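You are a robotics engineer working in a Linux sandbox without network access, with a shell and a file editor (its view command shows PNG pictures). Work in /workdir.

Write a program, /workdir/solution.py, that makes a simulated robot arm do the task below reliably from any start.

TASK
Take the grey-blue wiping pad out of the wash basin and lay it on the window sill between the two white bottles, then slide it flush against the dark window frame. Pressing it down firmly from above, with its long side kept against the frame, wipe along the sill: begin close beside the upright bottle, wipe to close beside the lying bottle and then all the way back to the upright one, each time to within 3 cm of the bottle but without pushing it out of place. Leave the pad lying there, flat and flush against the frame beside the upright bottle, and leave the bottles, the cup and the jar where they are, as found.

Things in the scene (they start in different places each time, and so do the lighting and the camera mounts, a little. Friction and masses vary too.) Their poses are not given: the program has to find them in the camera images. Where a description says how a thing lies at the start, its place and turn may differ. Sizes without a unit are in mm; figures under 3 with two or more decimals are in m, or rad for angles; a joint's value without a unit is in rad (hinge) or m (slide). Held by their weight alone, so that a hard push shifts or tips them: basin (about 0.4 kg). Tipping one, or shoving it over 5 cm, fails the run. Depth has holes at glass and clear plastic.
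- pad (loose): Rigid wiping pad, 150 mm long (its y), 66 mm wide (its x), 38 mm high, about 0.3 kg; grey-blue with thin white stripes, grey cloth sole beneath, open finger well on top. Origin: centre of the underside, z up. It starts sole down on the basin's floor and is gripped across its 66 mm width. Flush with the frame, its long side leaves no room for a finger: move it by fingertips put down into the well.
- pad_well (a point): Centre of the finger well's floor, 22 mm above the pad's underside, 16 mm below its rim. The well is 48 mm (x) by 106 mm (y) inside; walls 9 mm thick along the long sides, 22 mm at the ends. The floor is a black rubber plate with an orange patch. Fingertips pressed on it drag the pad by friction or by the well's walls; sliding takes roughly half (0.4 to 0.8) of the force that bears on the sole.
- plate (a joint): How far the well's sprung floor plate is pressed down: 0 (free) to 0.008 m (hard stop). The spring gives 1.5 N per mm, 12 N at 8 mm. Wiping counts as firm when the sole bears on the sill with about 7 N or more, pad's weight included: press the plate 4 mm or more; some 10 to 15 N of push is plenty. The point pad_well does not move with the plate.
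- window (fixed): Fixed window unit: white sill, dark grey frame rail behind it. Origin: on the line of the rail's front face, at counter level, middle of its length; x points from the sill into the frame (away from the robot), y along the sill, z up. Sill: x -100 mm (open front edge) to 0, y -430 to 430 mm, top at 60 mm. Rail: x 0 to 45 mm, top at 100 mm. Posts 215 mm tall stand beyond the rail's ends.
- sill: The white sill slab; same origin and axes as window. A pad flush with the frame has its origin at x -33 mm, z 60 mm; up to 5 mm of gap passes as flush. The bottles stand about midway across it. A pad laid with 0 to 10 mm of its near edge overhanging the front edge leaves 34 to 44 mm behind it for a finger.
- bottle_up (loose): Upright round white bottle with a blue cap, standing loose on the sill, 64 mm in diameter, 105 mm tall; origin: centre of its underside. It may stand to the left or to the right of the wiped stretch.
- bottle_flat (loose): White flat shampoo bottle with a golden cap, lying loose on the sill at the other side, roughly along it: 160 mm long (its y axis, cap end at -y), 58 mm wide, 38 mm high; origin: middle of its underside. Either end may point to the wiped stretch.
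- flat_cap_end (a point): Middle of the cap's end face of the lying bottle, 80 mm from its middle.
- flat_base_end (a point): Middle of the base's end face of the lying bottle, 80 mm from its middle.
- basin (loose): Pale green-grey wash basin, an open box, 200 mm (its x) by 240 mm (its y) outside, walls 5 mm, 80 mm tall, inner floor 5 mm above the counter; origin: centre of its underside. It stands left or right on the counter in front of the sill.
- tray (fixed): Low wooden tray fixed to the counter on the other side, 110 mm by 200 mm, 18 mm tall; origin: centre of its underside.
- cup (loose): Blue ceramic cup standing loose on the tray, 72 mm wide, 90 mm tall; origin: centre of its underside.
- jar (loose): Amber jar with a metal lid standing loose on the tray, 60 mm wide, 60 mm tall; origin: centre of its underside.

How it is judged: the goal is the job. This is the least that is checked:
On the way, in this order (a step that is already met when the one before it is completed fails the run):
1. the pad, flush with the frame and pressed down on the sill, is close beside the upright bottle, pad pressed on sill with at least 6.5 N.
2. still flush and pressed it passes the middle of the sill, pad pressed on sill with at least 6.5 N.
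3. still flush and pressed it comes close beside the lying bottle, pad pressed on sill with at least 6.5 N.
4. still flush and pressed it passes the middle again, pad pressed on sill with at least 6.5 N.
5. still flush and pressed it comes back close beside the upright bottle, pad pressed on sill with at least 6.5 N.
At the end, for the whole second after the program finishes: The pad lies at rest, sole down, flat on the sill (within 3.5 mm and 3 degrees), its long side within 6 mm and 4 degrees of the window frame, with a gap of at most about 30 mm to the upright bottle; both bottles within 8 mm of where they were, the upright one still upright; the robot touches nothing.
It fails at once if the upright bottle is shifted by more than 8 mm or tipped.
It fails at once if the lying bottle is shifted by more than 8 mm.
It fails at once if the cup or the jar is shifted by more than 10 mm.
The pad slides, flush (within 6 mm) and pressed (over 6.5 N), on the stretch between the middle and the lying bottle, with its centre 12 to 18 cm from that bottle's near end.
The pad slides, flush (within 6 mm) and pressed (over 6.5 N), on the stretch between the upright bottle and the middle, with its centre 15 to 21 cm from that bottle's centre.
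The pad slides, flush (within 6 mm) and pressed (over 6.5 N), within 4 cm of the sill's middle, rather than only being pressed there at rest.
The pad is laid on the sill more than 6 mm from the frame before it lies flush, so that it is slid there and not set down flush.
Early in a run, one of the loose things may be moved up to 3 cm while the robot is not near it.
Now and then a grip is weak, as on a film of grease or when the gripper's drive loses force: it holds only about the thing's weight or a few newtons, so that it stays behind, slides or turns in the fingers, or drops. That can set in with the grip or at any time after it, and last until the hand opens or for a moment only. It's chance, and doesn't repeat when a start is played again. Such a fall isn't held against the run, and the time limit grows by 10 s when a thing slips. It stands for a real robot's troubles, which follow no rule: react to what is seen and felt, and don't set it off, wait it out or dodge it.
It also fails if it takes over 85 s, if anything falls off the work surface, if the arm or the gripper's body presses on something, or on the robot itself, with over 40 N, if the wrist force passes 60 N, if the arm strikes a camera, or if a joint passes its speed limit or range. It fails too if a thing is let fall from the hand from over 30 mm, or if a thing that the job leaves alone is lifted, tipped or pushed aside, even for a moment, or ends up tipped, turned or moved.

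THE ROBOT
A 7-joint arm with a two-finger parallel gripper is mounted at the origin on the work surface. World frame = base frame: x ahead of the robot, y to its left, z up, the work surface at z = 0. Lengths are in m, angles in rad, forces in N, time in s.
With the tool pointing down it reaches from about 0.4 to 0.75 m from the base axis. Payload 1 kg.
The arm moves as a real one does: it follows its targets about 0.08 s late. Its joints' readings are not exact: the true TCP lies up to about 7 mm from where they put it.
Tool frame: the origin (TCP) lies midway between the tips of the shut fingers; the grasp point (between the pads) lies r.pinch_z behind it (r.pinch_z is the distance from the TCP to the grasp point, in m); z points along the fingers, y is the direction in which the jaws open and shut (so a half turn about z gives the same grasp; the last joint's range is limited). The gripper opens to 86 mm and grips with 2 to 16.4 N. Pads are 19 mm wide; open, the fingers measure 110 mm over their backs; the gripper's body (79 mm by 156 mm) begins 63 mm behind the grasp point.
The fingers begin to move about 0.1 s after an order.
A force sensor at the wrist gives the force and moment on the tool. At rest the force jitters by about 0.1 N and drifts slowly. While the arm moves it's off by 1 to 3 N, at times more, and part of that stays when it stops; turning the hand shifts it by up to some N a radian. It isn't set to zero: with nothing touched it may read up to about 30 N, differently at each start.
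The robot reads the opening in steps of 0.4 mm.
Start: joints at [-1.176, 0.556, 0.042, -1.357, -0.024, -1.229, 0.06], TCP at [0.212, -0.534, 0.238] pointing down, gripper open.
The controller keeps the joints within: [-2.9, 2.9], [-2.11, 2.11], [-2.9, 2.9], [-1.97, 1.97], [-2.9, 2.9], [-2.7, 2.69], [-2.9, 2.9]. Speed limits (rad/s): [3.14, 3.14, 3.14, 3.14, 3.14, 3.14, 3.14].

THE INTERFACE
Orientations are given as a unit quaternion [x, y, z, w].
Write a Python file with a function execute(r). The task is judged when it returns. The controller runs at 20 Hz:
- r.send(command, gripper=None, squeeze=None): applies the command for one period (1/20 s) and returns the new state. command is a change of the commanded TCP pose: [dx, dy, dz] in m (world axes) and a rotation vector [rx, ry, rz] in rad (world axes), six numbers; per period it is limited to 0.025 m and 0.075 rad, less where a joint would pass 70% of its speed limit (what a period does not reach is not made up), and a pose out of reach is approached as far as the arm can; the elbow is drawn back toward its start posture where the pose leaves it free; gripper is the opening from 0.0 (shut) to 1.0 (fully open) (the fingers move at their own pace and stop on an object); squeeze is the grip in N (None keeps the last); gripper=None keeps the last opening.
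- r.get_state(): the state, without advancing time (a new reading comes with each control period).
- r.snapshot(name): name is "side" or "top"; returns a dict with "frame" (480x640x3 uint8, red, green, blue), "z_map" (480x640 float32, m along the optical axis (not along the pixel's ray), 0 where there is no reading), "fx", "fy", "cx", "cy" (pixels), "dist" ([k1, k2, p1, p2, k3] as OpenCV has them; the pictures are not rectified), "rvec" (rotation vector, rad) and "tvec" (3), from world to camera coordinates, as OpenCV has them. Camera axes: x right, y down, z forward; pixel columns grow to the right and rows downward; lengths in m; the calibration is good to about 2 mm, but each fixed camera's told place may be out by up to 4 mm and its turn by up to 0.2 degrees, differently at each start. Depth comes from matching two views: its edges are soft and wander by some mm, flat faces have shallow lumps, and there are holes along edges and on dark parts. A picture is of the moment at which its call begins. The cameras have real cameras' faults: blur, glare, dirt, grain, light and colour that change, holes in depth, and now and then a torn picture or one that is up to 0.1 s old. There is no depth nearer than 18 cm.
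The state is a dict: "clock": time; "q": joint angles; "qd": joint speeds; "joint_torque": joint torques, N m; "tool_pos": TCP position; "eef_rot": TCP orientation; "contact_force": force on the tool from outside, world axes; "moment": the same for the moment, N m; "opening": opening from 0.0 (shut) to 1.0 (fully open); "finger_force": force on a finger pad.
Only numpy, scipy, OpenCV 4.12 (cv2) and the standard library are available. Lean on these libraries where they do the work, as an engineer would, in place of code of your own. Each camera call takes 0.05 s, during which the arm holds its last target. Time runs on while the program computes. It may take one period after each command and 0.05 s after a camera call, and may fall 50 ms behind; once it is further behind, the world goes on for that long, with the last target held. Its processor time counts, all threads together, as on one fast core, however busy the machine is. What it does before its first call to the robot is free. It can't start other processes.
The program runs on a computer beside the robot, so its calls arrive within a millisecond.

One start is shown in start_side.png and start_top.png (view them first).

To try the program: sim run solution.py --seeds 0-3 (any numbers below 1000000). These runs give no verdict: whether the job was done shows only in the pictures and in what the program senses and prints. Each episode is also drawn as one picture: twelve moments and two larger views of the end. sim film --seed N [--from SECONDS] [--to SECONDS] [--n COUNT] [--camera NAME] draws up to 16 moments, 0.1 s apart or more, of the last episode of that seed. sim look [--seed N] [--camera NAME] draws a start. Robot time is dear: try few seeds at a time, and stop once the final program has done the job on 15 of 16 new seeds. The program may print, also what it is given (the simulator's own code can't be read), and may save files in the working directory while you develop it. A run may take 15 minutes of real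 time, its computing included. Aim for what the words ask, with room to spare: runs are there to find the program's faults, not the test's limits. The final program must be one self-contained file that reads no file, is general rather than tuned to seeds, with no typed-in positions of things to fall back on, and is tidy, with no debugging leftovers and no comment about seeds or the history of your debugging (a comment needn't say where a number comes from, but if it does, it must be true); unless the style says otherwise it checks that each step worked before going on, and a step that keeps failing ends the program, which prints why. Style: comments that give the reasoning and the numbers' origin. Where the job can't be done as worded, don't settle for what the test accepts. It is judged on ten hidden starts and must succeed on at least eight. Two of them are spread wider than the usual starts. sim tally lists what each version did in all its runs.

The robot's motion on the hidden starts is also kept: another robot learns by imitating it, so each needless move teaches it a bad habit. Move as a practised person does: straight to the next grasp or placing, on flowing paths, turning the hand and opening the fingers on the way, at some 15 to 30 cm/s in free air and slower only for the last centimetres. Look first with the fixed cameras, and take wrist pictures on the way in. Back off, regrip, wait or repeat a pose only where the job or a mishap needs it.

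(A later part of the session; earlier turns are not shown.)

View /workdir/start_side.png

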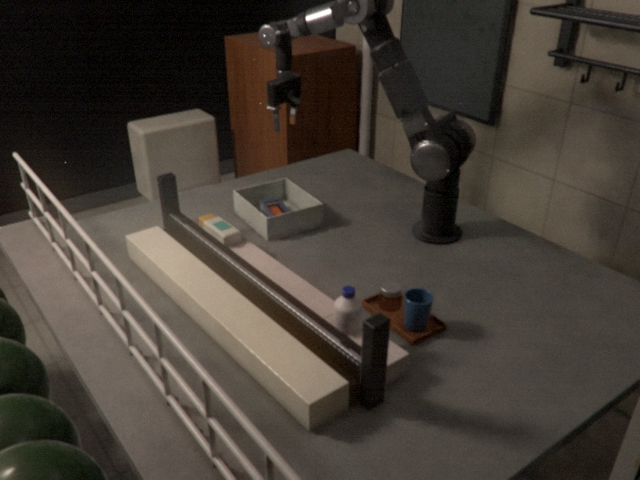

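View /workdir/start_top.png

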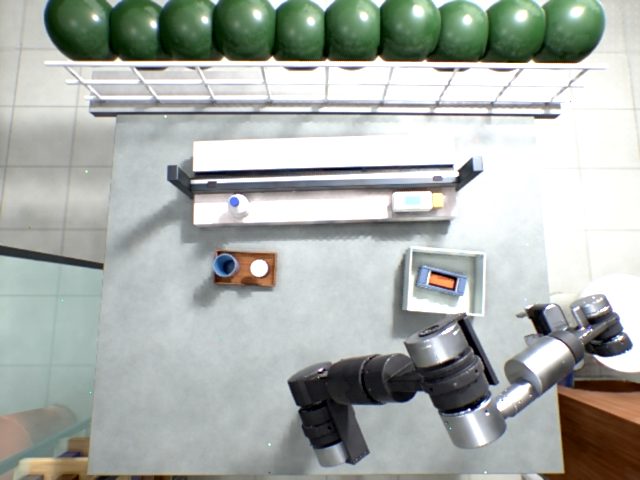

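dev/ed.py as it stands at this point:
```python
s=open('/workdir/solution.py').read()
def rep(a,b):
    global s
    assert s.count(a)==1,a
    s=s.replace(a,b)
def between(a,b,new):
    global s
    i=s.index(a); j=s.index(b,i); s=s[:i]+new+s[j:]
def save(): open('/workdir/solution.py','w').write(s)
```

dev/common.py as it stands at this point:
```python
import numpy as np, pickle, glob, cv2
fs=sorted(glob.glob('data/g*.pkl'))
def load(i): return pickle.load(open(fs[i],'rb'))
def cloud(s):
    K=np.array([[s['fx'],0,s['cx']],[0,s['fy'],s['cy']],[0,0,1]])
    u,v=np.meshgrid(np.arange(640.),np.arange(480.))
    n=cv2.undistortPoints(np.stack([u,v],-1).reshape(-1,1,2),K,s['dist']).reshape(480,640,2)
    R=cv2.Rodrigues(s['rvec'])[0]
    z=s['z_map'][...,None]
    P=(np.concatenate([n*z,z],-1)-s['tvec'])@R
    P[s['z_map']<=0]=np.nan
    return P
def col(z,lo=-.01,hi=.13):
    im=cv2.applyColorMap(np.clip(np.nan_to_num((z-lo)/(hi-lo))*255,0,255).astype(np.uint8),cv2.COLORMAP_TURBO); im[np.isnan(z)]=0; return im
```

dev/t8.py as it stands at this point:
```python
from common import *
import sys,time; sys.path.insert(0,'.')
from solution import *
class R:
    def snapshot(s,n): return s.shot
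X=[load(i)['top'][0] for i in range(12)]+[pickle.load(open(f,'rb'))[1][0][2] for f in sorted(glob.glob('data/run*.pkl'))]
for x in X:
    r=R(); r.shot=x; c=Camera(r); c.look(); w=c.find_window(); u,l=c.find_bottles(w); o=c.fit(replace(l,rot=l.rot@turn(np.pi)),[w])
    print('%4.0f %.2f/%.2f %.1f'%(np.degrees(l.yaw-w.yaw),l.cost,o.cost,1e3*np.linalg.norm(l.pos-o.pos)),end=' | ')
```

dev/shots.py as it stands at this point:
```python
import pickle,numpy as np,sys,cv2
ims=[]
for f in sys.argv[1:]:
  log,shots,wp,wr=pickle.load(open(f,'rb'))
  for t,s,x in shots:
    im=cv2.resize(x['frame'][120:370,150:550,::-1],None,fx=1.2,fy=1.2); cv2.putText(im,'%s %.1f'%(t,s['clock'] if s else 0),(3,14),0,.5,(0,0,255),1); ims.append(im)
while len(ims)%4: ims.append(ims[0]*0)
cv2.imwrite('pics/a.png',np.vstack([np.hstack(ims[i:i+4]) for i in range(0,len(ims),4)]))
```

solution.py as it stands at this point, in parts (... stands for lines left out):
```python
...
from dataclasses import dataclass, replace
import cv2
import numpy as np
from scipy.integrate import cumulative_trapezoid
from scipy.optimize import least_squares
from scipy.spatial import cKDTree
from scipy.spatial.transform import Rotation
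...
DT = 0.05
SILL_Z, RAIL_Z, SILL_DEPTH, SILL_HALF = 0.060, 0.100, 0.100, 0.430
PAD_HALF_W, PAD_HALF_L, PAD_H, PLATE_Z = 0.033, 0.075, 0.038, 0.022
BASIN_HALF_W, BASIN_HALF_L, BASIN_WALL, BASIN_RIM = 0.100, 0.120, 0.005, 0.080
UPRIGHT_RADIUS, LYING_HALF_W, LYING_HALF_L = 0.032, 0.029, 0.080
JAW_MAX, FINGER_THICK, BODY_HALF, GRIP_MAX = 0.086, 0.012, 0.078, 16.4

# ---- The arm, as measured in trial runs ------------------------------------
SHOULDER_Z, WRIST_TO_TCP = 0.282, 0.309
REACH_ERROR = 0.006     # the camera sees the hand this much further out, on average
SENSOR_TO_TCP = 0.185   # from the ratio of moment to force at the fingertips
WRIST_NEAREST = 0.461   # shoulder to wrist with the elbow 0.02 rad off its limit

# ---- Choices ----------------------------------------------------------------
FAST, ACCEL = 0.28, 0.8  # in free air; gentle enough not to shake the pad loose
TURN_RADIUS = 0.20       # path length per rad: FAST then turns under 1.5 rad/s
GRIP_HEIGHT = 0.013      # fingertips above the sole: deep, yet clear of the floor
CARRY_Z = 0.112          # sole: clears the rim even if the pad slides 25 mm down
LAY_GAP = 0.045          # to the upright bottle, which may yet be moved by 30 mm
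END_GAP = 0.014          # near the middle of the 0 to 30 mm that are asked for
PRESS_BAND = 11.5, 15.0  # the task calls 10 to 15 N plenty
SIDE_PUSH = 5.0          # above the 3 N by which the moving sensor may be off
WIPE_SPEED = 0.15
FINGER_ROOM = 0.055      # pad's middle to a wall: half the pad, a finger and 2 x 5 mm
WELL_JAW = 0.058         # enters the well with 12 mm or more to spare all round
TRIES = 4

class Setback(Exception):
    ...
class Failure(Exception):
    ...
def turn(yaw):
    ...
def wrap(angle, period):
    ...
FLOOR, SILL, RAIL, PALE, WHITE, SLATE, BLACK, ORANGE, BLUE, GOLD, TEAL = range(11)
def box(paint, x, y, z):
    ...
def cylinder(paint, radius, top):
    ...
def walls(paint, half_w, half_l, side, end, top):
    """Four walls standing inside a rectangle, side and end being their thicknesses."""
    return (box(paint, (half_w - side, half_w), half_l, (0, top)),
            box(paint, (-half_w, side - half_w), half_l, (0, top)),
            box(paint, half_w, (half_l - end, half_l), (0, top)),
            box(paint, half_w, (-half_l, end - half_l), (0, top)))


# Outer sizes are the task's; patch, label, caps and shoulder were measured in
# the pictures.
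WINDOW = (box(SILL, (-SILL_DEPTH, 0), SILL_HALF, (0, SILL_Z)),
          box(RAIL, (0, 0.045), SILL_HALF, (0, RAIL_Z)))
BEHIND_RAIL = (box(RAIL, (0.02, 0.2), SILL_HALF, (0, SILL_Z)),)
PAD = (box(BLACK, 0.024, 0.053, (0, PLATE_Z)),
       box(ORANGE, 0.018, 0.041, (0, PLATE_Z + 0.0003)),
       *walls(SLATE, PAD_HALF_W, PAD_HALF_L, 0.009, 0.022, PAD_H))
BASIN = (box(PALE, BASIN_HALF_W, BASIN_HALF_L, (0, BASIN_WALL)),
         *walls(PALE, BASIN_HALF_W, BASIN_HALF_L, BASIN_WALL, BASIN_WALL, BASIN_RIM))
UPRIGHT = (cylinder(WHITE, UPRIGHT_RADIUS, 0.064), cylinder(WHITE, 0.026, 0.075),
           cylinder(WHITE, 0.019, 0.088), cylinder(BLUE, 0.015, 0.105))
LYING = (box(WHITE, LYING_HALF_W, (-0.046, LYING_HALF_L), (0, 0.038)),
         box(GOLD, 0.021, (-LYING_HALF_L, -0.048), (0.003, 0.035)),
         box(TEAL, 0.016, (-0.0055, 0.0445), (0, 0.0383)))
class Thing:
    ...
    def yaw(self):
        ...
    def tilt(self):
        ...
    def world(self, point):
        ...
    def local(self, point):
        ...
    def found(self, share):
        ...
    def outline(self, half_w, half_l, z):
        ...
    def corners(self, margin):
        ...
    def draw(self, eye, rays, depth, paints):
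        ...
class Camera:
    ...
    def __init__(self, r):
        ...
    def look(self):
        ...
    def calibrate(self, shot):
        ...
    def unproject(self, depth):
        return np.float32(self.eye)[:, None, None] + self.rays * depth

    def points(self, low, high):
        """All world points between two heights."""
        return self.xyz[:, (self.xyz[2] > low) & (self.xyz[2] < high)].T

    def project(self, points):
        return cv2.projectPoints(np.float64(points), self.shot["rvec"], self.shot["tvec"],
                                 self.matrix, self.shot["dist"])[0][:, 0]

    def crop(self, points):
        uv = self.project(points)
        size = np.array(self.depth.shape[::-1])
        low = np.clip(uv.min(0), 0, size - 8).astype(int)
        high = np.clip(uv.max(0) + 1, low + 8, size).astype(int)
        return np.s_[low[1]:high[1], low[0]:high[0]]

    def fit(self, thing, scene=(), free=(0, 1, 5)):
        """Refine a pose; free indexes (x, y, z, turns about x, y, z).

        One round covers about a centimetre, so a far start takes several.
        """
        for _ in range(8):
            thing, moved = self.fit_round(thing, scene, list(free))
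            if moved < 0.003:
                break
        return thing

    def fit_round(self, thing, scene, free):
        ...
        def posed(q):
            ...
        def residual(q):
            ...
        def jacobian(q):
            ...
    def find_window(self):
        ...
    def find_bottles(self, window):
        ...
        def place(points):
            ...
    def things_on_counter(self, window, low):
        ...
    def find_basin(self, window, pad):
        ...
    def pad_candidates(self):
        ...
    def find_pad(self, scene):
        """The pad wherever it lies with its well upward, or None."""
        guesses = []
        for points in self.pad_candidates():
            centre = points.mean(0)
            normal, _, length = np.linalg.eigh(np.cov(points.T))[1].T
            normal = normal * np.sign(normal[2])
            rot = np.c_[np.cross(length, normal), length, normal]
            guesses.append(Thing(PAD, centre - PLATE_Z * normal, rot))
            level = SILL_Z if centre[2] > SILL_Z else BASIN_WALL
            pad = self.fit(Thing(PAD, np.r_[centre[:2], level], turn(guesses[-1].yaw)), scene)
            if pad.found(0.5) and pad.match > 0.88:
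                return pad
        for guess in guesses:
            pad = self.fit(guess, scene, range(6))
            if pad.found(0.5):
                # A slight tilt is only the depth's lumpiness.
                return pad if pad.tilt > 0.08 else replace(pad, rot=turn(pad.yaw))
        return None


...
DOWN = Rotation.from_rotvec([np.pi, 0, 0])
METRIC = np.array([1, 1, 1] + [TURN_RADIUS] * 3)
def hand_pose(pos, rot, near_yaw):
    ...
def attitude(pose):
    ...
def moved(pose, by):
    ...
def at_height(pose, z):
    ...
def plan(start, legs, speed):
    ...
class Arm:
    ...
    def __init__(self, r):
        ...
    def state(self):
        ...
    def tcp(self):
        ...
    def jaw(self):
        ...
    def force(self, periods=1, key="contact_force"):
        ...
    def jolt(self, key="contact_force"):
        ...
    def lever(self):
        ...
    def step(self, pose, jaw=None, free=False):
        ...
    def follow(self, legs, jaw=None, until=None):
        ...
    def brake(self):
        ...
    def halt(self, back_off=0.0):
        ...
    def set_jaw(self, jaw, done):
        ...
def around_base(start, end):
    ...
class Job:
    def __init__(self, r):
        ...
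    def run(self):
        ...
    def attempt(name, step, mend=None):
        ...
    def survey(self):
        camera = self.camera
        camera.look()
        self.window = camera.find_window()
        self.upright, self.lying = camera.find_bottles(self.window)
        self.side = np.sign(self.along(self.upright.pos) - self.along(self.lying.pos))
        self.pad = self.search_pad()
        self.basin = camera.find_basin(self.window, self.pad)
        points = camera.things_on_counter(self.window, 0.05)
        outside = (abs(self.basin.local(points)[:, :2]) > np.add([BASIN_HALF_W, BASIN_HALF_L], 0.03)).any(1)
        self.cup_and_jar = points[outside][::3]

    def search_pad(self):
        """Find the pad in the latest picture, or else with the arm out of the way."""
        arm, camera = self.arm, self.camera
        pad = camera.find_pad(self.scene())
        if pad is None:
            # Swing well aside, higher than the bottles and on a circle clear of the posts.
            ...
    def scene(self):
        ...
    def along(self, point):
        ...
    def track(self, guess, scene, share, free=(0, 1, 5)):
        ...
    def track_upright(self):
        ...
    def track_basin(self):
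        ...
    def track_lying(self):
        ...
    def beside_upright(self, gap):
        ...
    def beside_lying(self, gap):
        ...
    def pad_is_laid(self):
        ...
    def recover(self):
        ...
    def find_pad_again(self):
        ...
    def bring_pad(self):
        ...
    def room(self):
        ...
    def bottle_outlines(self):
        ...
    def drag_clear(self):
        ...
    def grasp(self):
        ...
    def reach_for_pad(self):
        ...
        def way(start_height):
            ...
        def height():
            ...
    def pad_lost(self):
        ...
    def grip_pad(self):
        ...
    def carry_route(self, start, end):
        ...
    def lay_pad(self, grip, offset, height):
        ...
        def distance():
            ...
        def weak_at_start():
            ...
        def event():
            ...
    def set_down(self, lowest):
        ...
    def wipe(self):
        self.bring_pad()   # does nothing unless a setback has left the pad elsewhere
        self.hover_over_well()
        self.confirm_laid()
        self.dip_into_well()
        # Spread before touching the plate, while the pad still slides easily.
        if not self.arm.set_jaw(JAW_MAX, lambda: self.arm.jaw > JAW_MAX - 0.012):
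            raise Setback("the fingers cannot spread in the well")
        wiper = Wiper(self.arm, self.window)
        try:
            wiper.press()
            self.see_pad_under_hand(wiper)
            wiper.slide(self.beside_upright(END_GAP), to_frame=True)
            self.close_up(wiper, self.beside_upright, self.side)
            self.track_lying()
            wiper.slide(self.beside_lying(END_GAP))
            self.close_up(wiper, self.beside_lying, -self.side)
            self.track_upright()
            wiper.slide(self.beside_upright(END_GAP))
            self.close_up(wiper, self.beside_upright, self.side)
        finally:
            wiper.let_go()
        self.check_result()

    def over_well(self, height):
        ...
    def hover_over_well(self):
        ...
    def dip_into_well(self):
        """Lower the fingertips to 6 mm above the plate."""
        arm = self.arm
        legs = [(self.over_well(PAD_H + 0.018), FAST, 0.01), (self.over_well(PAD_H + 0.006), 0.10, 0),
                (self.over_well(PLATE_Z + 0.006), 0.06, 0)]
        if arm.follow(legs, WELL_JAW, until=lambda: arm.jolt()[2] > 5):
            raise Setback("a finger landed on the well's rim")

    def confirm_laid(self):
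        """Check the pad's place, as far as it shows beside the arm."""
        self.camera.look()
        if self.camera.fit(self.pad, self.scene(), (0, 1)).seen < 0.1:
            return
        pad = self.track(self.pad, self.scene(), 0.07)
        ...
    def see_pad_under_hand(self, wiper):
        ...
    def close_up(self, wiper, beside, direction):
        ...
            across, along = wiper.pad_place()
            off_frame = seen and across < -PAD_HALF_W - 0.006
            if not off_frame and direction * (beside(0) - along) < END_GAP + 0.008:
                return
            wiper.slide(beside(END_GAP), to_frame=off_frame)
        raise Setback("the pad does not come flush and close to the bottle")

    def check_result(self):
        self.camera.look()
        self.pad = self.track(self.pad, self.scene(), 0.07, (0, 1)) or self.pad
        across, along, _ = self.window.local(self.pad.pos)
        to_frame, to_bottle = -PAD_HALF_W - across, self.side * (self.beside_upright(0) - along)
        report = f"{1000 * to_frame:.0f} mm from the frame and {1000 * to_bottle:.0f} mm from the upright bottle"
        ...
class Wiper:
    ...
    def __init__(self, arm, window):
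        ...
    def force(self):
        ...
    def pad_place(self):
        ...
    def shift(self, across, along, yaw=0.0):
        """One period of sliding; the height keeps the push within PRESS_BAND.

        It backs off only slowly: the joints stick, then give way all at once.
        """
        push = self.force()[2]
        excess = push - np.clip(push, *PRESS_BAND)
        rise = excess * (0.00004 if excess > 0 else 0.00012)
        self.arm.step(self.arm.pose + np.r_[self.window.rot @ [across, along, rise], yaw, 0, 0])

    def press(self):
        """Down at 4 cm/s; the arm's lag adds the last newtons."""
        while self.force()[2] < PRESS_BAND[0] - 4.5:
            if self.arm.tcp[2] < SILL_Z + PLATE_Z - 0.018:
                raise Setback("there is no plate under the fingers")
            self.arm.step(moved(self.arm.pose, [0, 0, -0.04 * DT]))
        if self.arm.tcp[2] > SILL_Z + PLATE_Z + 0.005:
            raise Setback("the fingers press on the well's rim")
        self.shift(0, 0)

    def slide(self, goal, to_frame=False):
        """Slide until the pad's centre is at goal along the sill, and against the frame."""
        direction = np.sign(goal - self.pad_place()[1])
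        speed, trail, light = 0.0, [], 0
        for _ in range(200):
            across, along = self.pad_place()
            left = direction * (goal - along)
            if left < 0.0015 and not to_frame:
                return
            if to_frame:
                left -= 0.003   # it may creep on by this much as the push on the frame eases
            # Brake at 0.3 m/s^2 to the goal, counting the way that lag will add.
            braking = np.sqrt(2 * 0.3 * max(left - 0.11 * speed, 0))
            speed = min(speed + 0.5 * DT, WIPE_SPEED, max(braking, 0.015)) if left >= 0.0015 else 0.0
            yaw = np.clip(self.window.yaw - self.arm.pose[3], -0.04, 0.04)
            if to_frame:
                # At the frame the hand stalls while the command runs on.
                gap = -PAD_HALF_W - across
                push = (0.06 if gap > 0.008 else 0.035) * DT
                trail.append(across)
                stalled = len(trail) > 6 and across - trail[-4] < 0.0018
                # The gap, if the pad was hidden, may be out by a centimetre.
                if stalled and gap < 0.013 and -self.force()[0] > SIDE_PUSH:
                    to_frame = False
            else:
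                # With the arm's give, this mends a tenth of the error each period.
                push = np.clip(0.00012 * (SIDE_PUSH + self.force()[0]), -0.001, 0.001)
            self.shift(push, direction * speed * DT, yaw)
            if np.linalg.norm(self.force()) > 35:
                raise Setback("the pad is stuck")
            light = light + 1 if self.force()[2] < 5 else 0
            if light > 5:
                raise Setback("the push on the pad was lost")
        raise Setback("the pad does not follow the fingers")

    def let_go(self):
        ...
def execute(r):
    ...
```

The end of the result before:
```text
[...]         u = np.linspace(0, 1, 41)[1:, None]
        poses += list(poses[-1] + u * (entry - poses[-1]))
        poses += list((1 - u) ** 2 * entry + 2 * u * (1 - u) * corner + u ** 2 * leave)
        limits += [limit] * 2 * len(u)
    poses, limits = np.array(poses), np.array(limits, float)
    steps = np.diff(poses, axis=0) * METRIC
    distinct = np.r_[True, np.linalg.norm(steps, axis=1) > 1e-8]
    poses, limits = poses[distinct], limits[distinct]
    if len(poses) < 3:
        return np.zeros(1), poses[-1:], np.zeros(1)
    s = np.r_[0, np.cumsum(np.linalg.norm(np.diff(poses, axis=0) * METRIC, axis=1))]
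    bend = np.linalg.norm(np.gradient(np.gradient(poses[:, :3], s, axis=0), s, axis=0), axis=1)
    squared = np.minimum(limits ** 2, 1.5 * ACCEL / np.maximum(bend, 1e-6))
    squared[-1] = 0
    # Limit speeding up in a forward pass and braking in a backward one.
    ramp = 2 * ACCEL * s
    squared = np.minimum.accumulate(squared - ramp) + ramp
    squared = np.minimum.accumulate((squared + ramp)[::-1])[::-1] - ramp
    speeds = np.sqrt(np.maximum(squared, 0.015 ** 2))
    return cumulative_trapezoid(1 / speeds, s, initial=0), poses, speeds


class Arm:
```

```bash
cd /workdir/dev; python3 - <<'E'
from ed import *
rep("PRESS_BAND = 11.5, 15.0","PRESS_BAND = 11.0, 14.0"); rep("PRESS_BAND[0] - 4.5","PRESS_BAND[0] - 4")
rep("0.00004 if","0.00006 if")
rep("np.linalg.norm(self.force()) > 35:","np.linalg.norm(self.force()) > 40:   # well short of the wrist's 60 N")
rep("# ---- The arm, as measured in trial runs ------------------------------------","# ---- The arm, as measured from its readings and the camera -------------------")
rep('''            thing, moved = self.fit_round(thing, scene, list(free))
            if moved < 0.003:''','''            thing, change = self.fit_round(thing, scene, list(free))
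            if change < 0.003:''')
between("    def project(self","        size = np.array(self.depth",'''    def crop(self, points):
        uv = cv2.projectPoints(points, self.shot["rvec"], self.shot["tvec"],
                               self.matrix, self.shot["dist"])[0][:, 0]
''')
rep("if pad.found(0.5):\n                # A slight","if pad.found(0.5) and pad.tilt < 0.8:\n                # A slight")
rep("# in free air; gentle enough not to shake the pad loose","# in free air; carrying adds under a tenth to the pad's weight")
rep("# patch, label, caps and shoulder were measured in\n# the pictures." if False else "were measured in\n# the pictures.","were estimated\n# from the pictures.")
save()
E
cd ..; cat > dev/t10.py <<'E'
from common import *
import sys,time; sys.path.insert(0,'.')
from solution import *
np.set_printoptions(precision=0,suppress=True)
class R:
    def snapshot(s,n): return s.shot
for f in sorted(glob.glob('data/run*.pkl')):
    sh=pickle.load(open(f,'rb'))[1]; r=R(); r.shot=sh[0][2]; c=Camera(r); c.look(); w=c.find_window(); u,l=c.find_bottles(w); out=[]
    for t,s,x in sh[1:]:
        if t in('event','confirm_laid','check_result','execute','search_pad','grip_pad'):
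            r.shot=x; c.look(); p=c.find_pad([w,u,l])
            if p is not None: out.append('%s %s t%.0f m%.2f'%(t[:4],w.local(p.pos)*1e3,np.degrees(p.tilt),p.match))
    print(*out)
E
python3 dev/t10.py
```

```text

exec [-33. 172.  60.] t0 m0.99
exec [ -33. -157.   60.] t0 m0.98
exec [ -32. -162.   60.] t0 m0.99
exec [-33. 187.  60.] t0 m0.99
exec [-33. 162.  60.] t0 m0.97

exec [-31. 171.  60.] t0 m0.99

exec [-33. 156.  60.] t0 m0.96
sear [-143.   20.   -3.] t0 m0.96 sear [-179.   22.    5.] t0 m0.89 exec [-33. 190.  60.] t0 m1.00
sear [-236.  286.    5.] t0 m0.95 sear [-259.  287.    5.] t0 m0.99 exec [ -32. -168.   60.] t0 m0.96
sear [-217. -192.    5.] t0 m0.92 exec [-33. 144.  60.] t0 m1.00

exec [ -33. -194.   60.] t0 m0.99
exec [ -32. -166.   60.] t0 m0.98
exec [ -34. -157.   60.] t0 m0.99
exec [-34. 176.  60.] t0 m1.00
exec [-33. 159.  60.] t0 m0.96
exec [ -33. -173.   60.] t0 m0.97
exec [ -32. -173.   60.] t0 m0.99
exec [-33. 188.  60.] t0 m0.95

exec [-33. 158.  60.] t0 m0.98
exec [-33. 188.  60.] t0 m1.00
exec [ -33. -174.   60.] t0 m0.97
exec [ -33. -156.   60.] t0 m0.99
exec [ -32. -168.   60.] t0 m0.97
```

```bash
cd /workdir; sim run solution.py --seeds 500-507
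```

```text
seed 500: ran (20.57 s, 0.32 s of it while the program computed)
  peaks (forces smoothed over 0.04 s; joint_speed as a share of its limit): {'wrist_N': 20.99, 'joint_speed': 0.4}
  printed:
    Done: the pad lies -1 mm from the frame and 15 mm from the upright bottle.
seed 501: ran (17.76 s, 0.26 s of it while the program computed)
  peaks (forces smoothed over 0.04 s; joint_speed as a share of its limit): {'wrist_N': 21.65, 'joint_speed': 0.4}
  printed:
    Done: the pad lies -2 mm from the frame and 15 mm from the upright bottle.
seed 502: ran (16.85 s, 0.25 s of it while the program computed)
  peaks (forces smoothed over 0.04 s; joint_speed as a share of its limit): {'wrist_N': 23.07, 'joint_speed': 0.4}
  printed:
    Done: the pad lies -3 mm from the frame and 19 mm from the upright bottle.
seed 503: ran (18.82 s, 0.23 s of it while the program computed)
  peaks (forces smoothed over 0.04 s; joint_speed as a share of its limit): {'wrist_N': 20.87, 'joint_speed': 0.4}
  printed:
    Done: the pad lies -2 mm from the frame and 15 mm from the upright bottle.
seed 504: ran (19.94 s, 0.24 s of it while the program computed)
  peaks (forces smoothed over 0.04 s; joint_speed as a share of its limit): {'wrist_N': 22.72, 'joint_speed': 0.4}
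  printed:
    Done: the pad lies -3 mm from the frame and 15 mm from the upright bottle.
seed 505: ran (16.81 s, 0.26 s of it while the program computed)
  peaks (forces smoothed over 0.04 s; joint_speed as a share of its limit): {'wrist_N': 25.55, 'joint_speed': 0.38}
  printed:
    Done: the pad lies -1 mm from the frame and 19 mm from the upright bottle.
seed 506: ran (17.92 s, 0.28 s of it while the program computed)
  peaks (forces smoothed over 0.04 s; joint_speed as a share of its limit): {'wrist_N': 24.39, 'joint_speed': 0.4}
  printed:
    Done: the pad lies -1 mm from the frame and 17 mm from the upright bottle.
seed 507: ran (20.12 s, 0.22 s of it while the program computed)
  peaks (forces smoothed over 0.04 s; joint_speed as a share of its limit): {'wrist_N': 23.1, 'joint_speed': 0.39}
  printed:
    Done: the pad lies -0 mm from the frame and 20 mm from the upright bottle.
seed 500 drawn, picture: /workdir/pics/film_49_500.png
seed 501 drawn, picture: /workdir/pics/film_49_501.png
seed 502 drawn, picture: /workdir/pics/film_49_502.png
seed 503 drawn, picture: /workdir/pics/film_49_503.png
seed 504 drawn, picture: /workdir/pics/film_49_504.png
seed 505 drawn, picture: /workdir/pics/film_49_505.png
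seed 506 drawn, picture: /workdir/pics/film_49_506.png
seed 507 drawn, picture: /workdir/pics/film_49_507.png
8 run
```

```bash
cd /workdir; sim run solution.py --seeds 508-515 | grep -v drawn; python3 - <<'E'
import cv2,glob,numpy as np
ims=[]
for s in range(500,516):
    im=cv2.imread(sorted(glob.glob(f'pics/film_*_{s}.png'))[-1]); c=cv2.resize(im[790:990,140:500],None,fx=1.35,fy=1.35,interpolation=cv2.INTER_CUBIC); cv2.putText(c,str(s),(3,14),0,.5,(0,0,255)); ims.append(c)
cv2.imwrite('pics/a.png',np.vstack([np.hstack(ims[i:i+4]) for i in range(0,16,4)]))
E
sim tally solution.py
```

View /workdir/pics/a.png

```text
seed 508: ran (18.2 s, 0.35 s of it while the program computed)
  peaks (forces smoothed over 0.04 s; joint_speed as a share of its limit): {'wrist_N': 25.51, 'joint_speed': 0.4}
  printed:
    Done: the pad lies -2 mm from the frame and 13 mm from the upright bottle.
seed 509: ran (19.22 s, 0.28 s of it while the program computed)
  peaks (forces smoothed over 0.04 s; joint_speed as a share of its limit): {'wrist_N': 22.08, 'joint_speed': 0.39}
  printed:
    Done: the pad lies -0 mm from the frame and 15 mm from the upright bottle.
seed 510: ran (16.91 s, 0.26 s of it while the program computed)
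  peaks (forces smoothed over 0.04 s; joint_speed as a share of its limit): {'wrist_N': 23.39, 'joint_speed': 0.38}
  printed:
    Done: the pad lies -0 mm from the frame and 16 mm from the upright bottle.
seed 511: ran (16.76 s, 0.31 s of it while the program computed)
  peaks (forces smoothed over 0.04 s; joint_speed as a share of its limit): {'wrist_N': 21.52, 'joint_speed': 0.4}
  printed:
    Done: the pad lies -1 mm from the frame and 14 mm from the upright bottle.
seed 512: ran (19.52 s, 0.32 s of it while the program computed)
  peaks (forces smoothed over 0.04 s; joint_speed as a share of its limit): {'wrist_N': 23.86, 'joint_speed': 0.4}
  printed:
    Done: the pad lies -2 mm from the frame and 16 mm from the upright bottle.
seed 513: ran (18.27 s, 0.28 s of it while the program computed)
  peaks (forces smoothed over 0.04 s; joint_speed as a share of its limit): {'wrist_N': 23.25, 'joint_speed': 0.4}
  printed:
    Done: the pad lies -1 mm from the frame and 17 mm from the upright bottle.
seed 514: ran (16.5 s, 0.25 s of it while the program computed)
  peaks (forces smoothed over 0.04 s; joint_speed as a share of its limit): {'wrist_N': 22.0, 'joint_speed': 0.4}
  printed:
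    Done: the pad lies -5 mm from the frame and 13 mm from the upright bottle.
seed 515: ran (20.42 s, 0.27 s of it while the program computed)
  peaks (forces smoothed over 0.04 s; joint_speed as a share of its limit): {'wrist_N': 22.9, 'joint_speed': 0.4}
  printed:
    Done: the pad lies 2 mm from the frame and 17 mm from the upright bottle.
8 run
versions 1-5: 19 runs
version 6, dev/dropC.py: 1 runs, on seeds 23; peak wrist force 57 N, highest fall 22 mm, largest shift of a thing to be left alone 0 mm
version 7, dev/dropD.py: 1 runs, on seeds 24; peak wrist force 21 N, highest fall 30 mm, largest shift of a thing to be left alone 0 mm
version 8, dev/dropB.py: 1 runs, on seeds 26; peak wrist force 52 N, highest fall 14 mm, largest shift of a thing to be left alone 250 mm
version 9, dev/dropA.py: 1 runs, on seeds 25; peak wrist force 23 N, highest fall 44 mm, largest shift of a thing to be left alone 0 mm
version 10, dev/dropD.py: 2 runs, on seeds 27-28; peak wrist force 22 N, highest fall 19 mm, largest shift of a thing to be left alone 2 mm
version 11, dev/dropC.py: 1 runs, on seeds 23; peak wrist force 23 N, highest fall 22 mm, largest shift of a thing to be left alone 0 mm
version 12, dev/dropB.py: 1 runs, on seeds 26; peak wrist force 24 N, highest fall 14 mm, largest shift of a thing to be left alone 1 mm
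version 13, dev/logged.py: 8 runs, on seeds 100-107; peak wrist force 26 N, highest fall 0 mm, largest shift of a thing to be left alone 0 mm
version 14, dev/lean.py: 2 runs, on seeds 21,23; peak wrist force 23 N, highest fall 1 mm, largest shift of a thing to be left alone 0 mm
version 15, dev/stale.py: 2 runs, on seeds 104-105; peak wrist force 25 N, highest fall 0 mm, largest shift of a thing to be left alone 0 mm
version 16, dev/lean.py: 2 runs, on seeds 21,26; peak wrist force 30 N, highest fall 1 mm, largest shift of a thing to be left alone 0 mm
version 17, solution.py as it stands: 16 runs, on seeds 500-515; peak wrist force 26 N, highest fall 0 mm, largest shift of a thing to be left alone 0 mm
```

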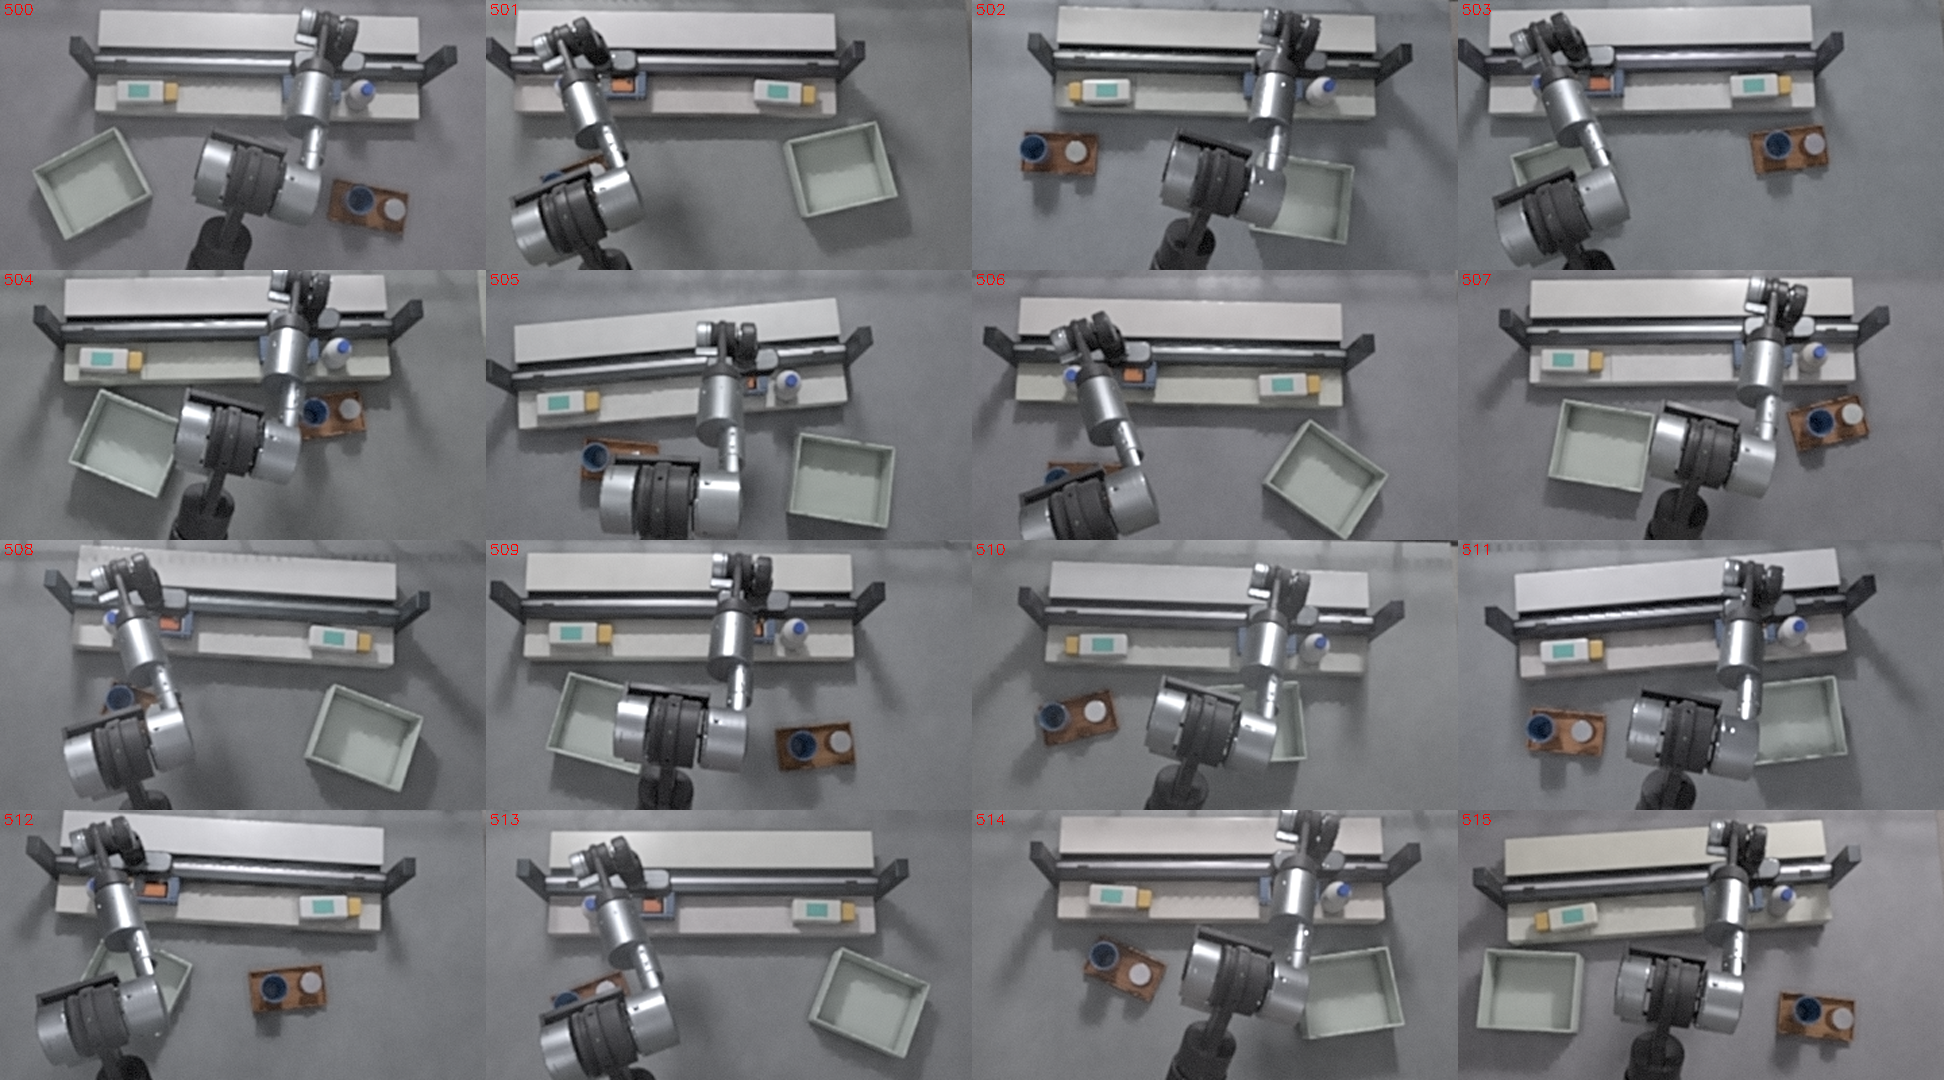

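```bash
cd /workdir; grep -n -i -E "seed|debug|pickle|open\(|TODO" solution.py; python3 - <<'E'
import re
s=open('solution.py').read()
names=set(re.findall(r'def (\w+)',s))|set(re.findall(r'\b[A-Z][A-Z_]{2,}\b',s))
print('used once:',[n for n in names if len(re.findall(r'\b'+n+r'\b',s))<2], 'lines',s.count('\n'),'longest',max(map(len,s.splitlines())))
E
```

```text
used once: ['MORPH_ELLIPSE', 'execute', 'MORPH_OPEN', 'MORPH_CLOSE'] lines 1079 longest 115
```

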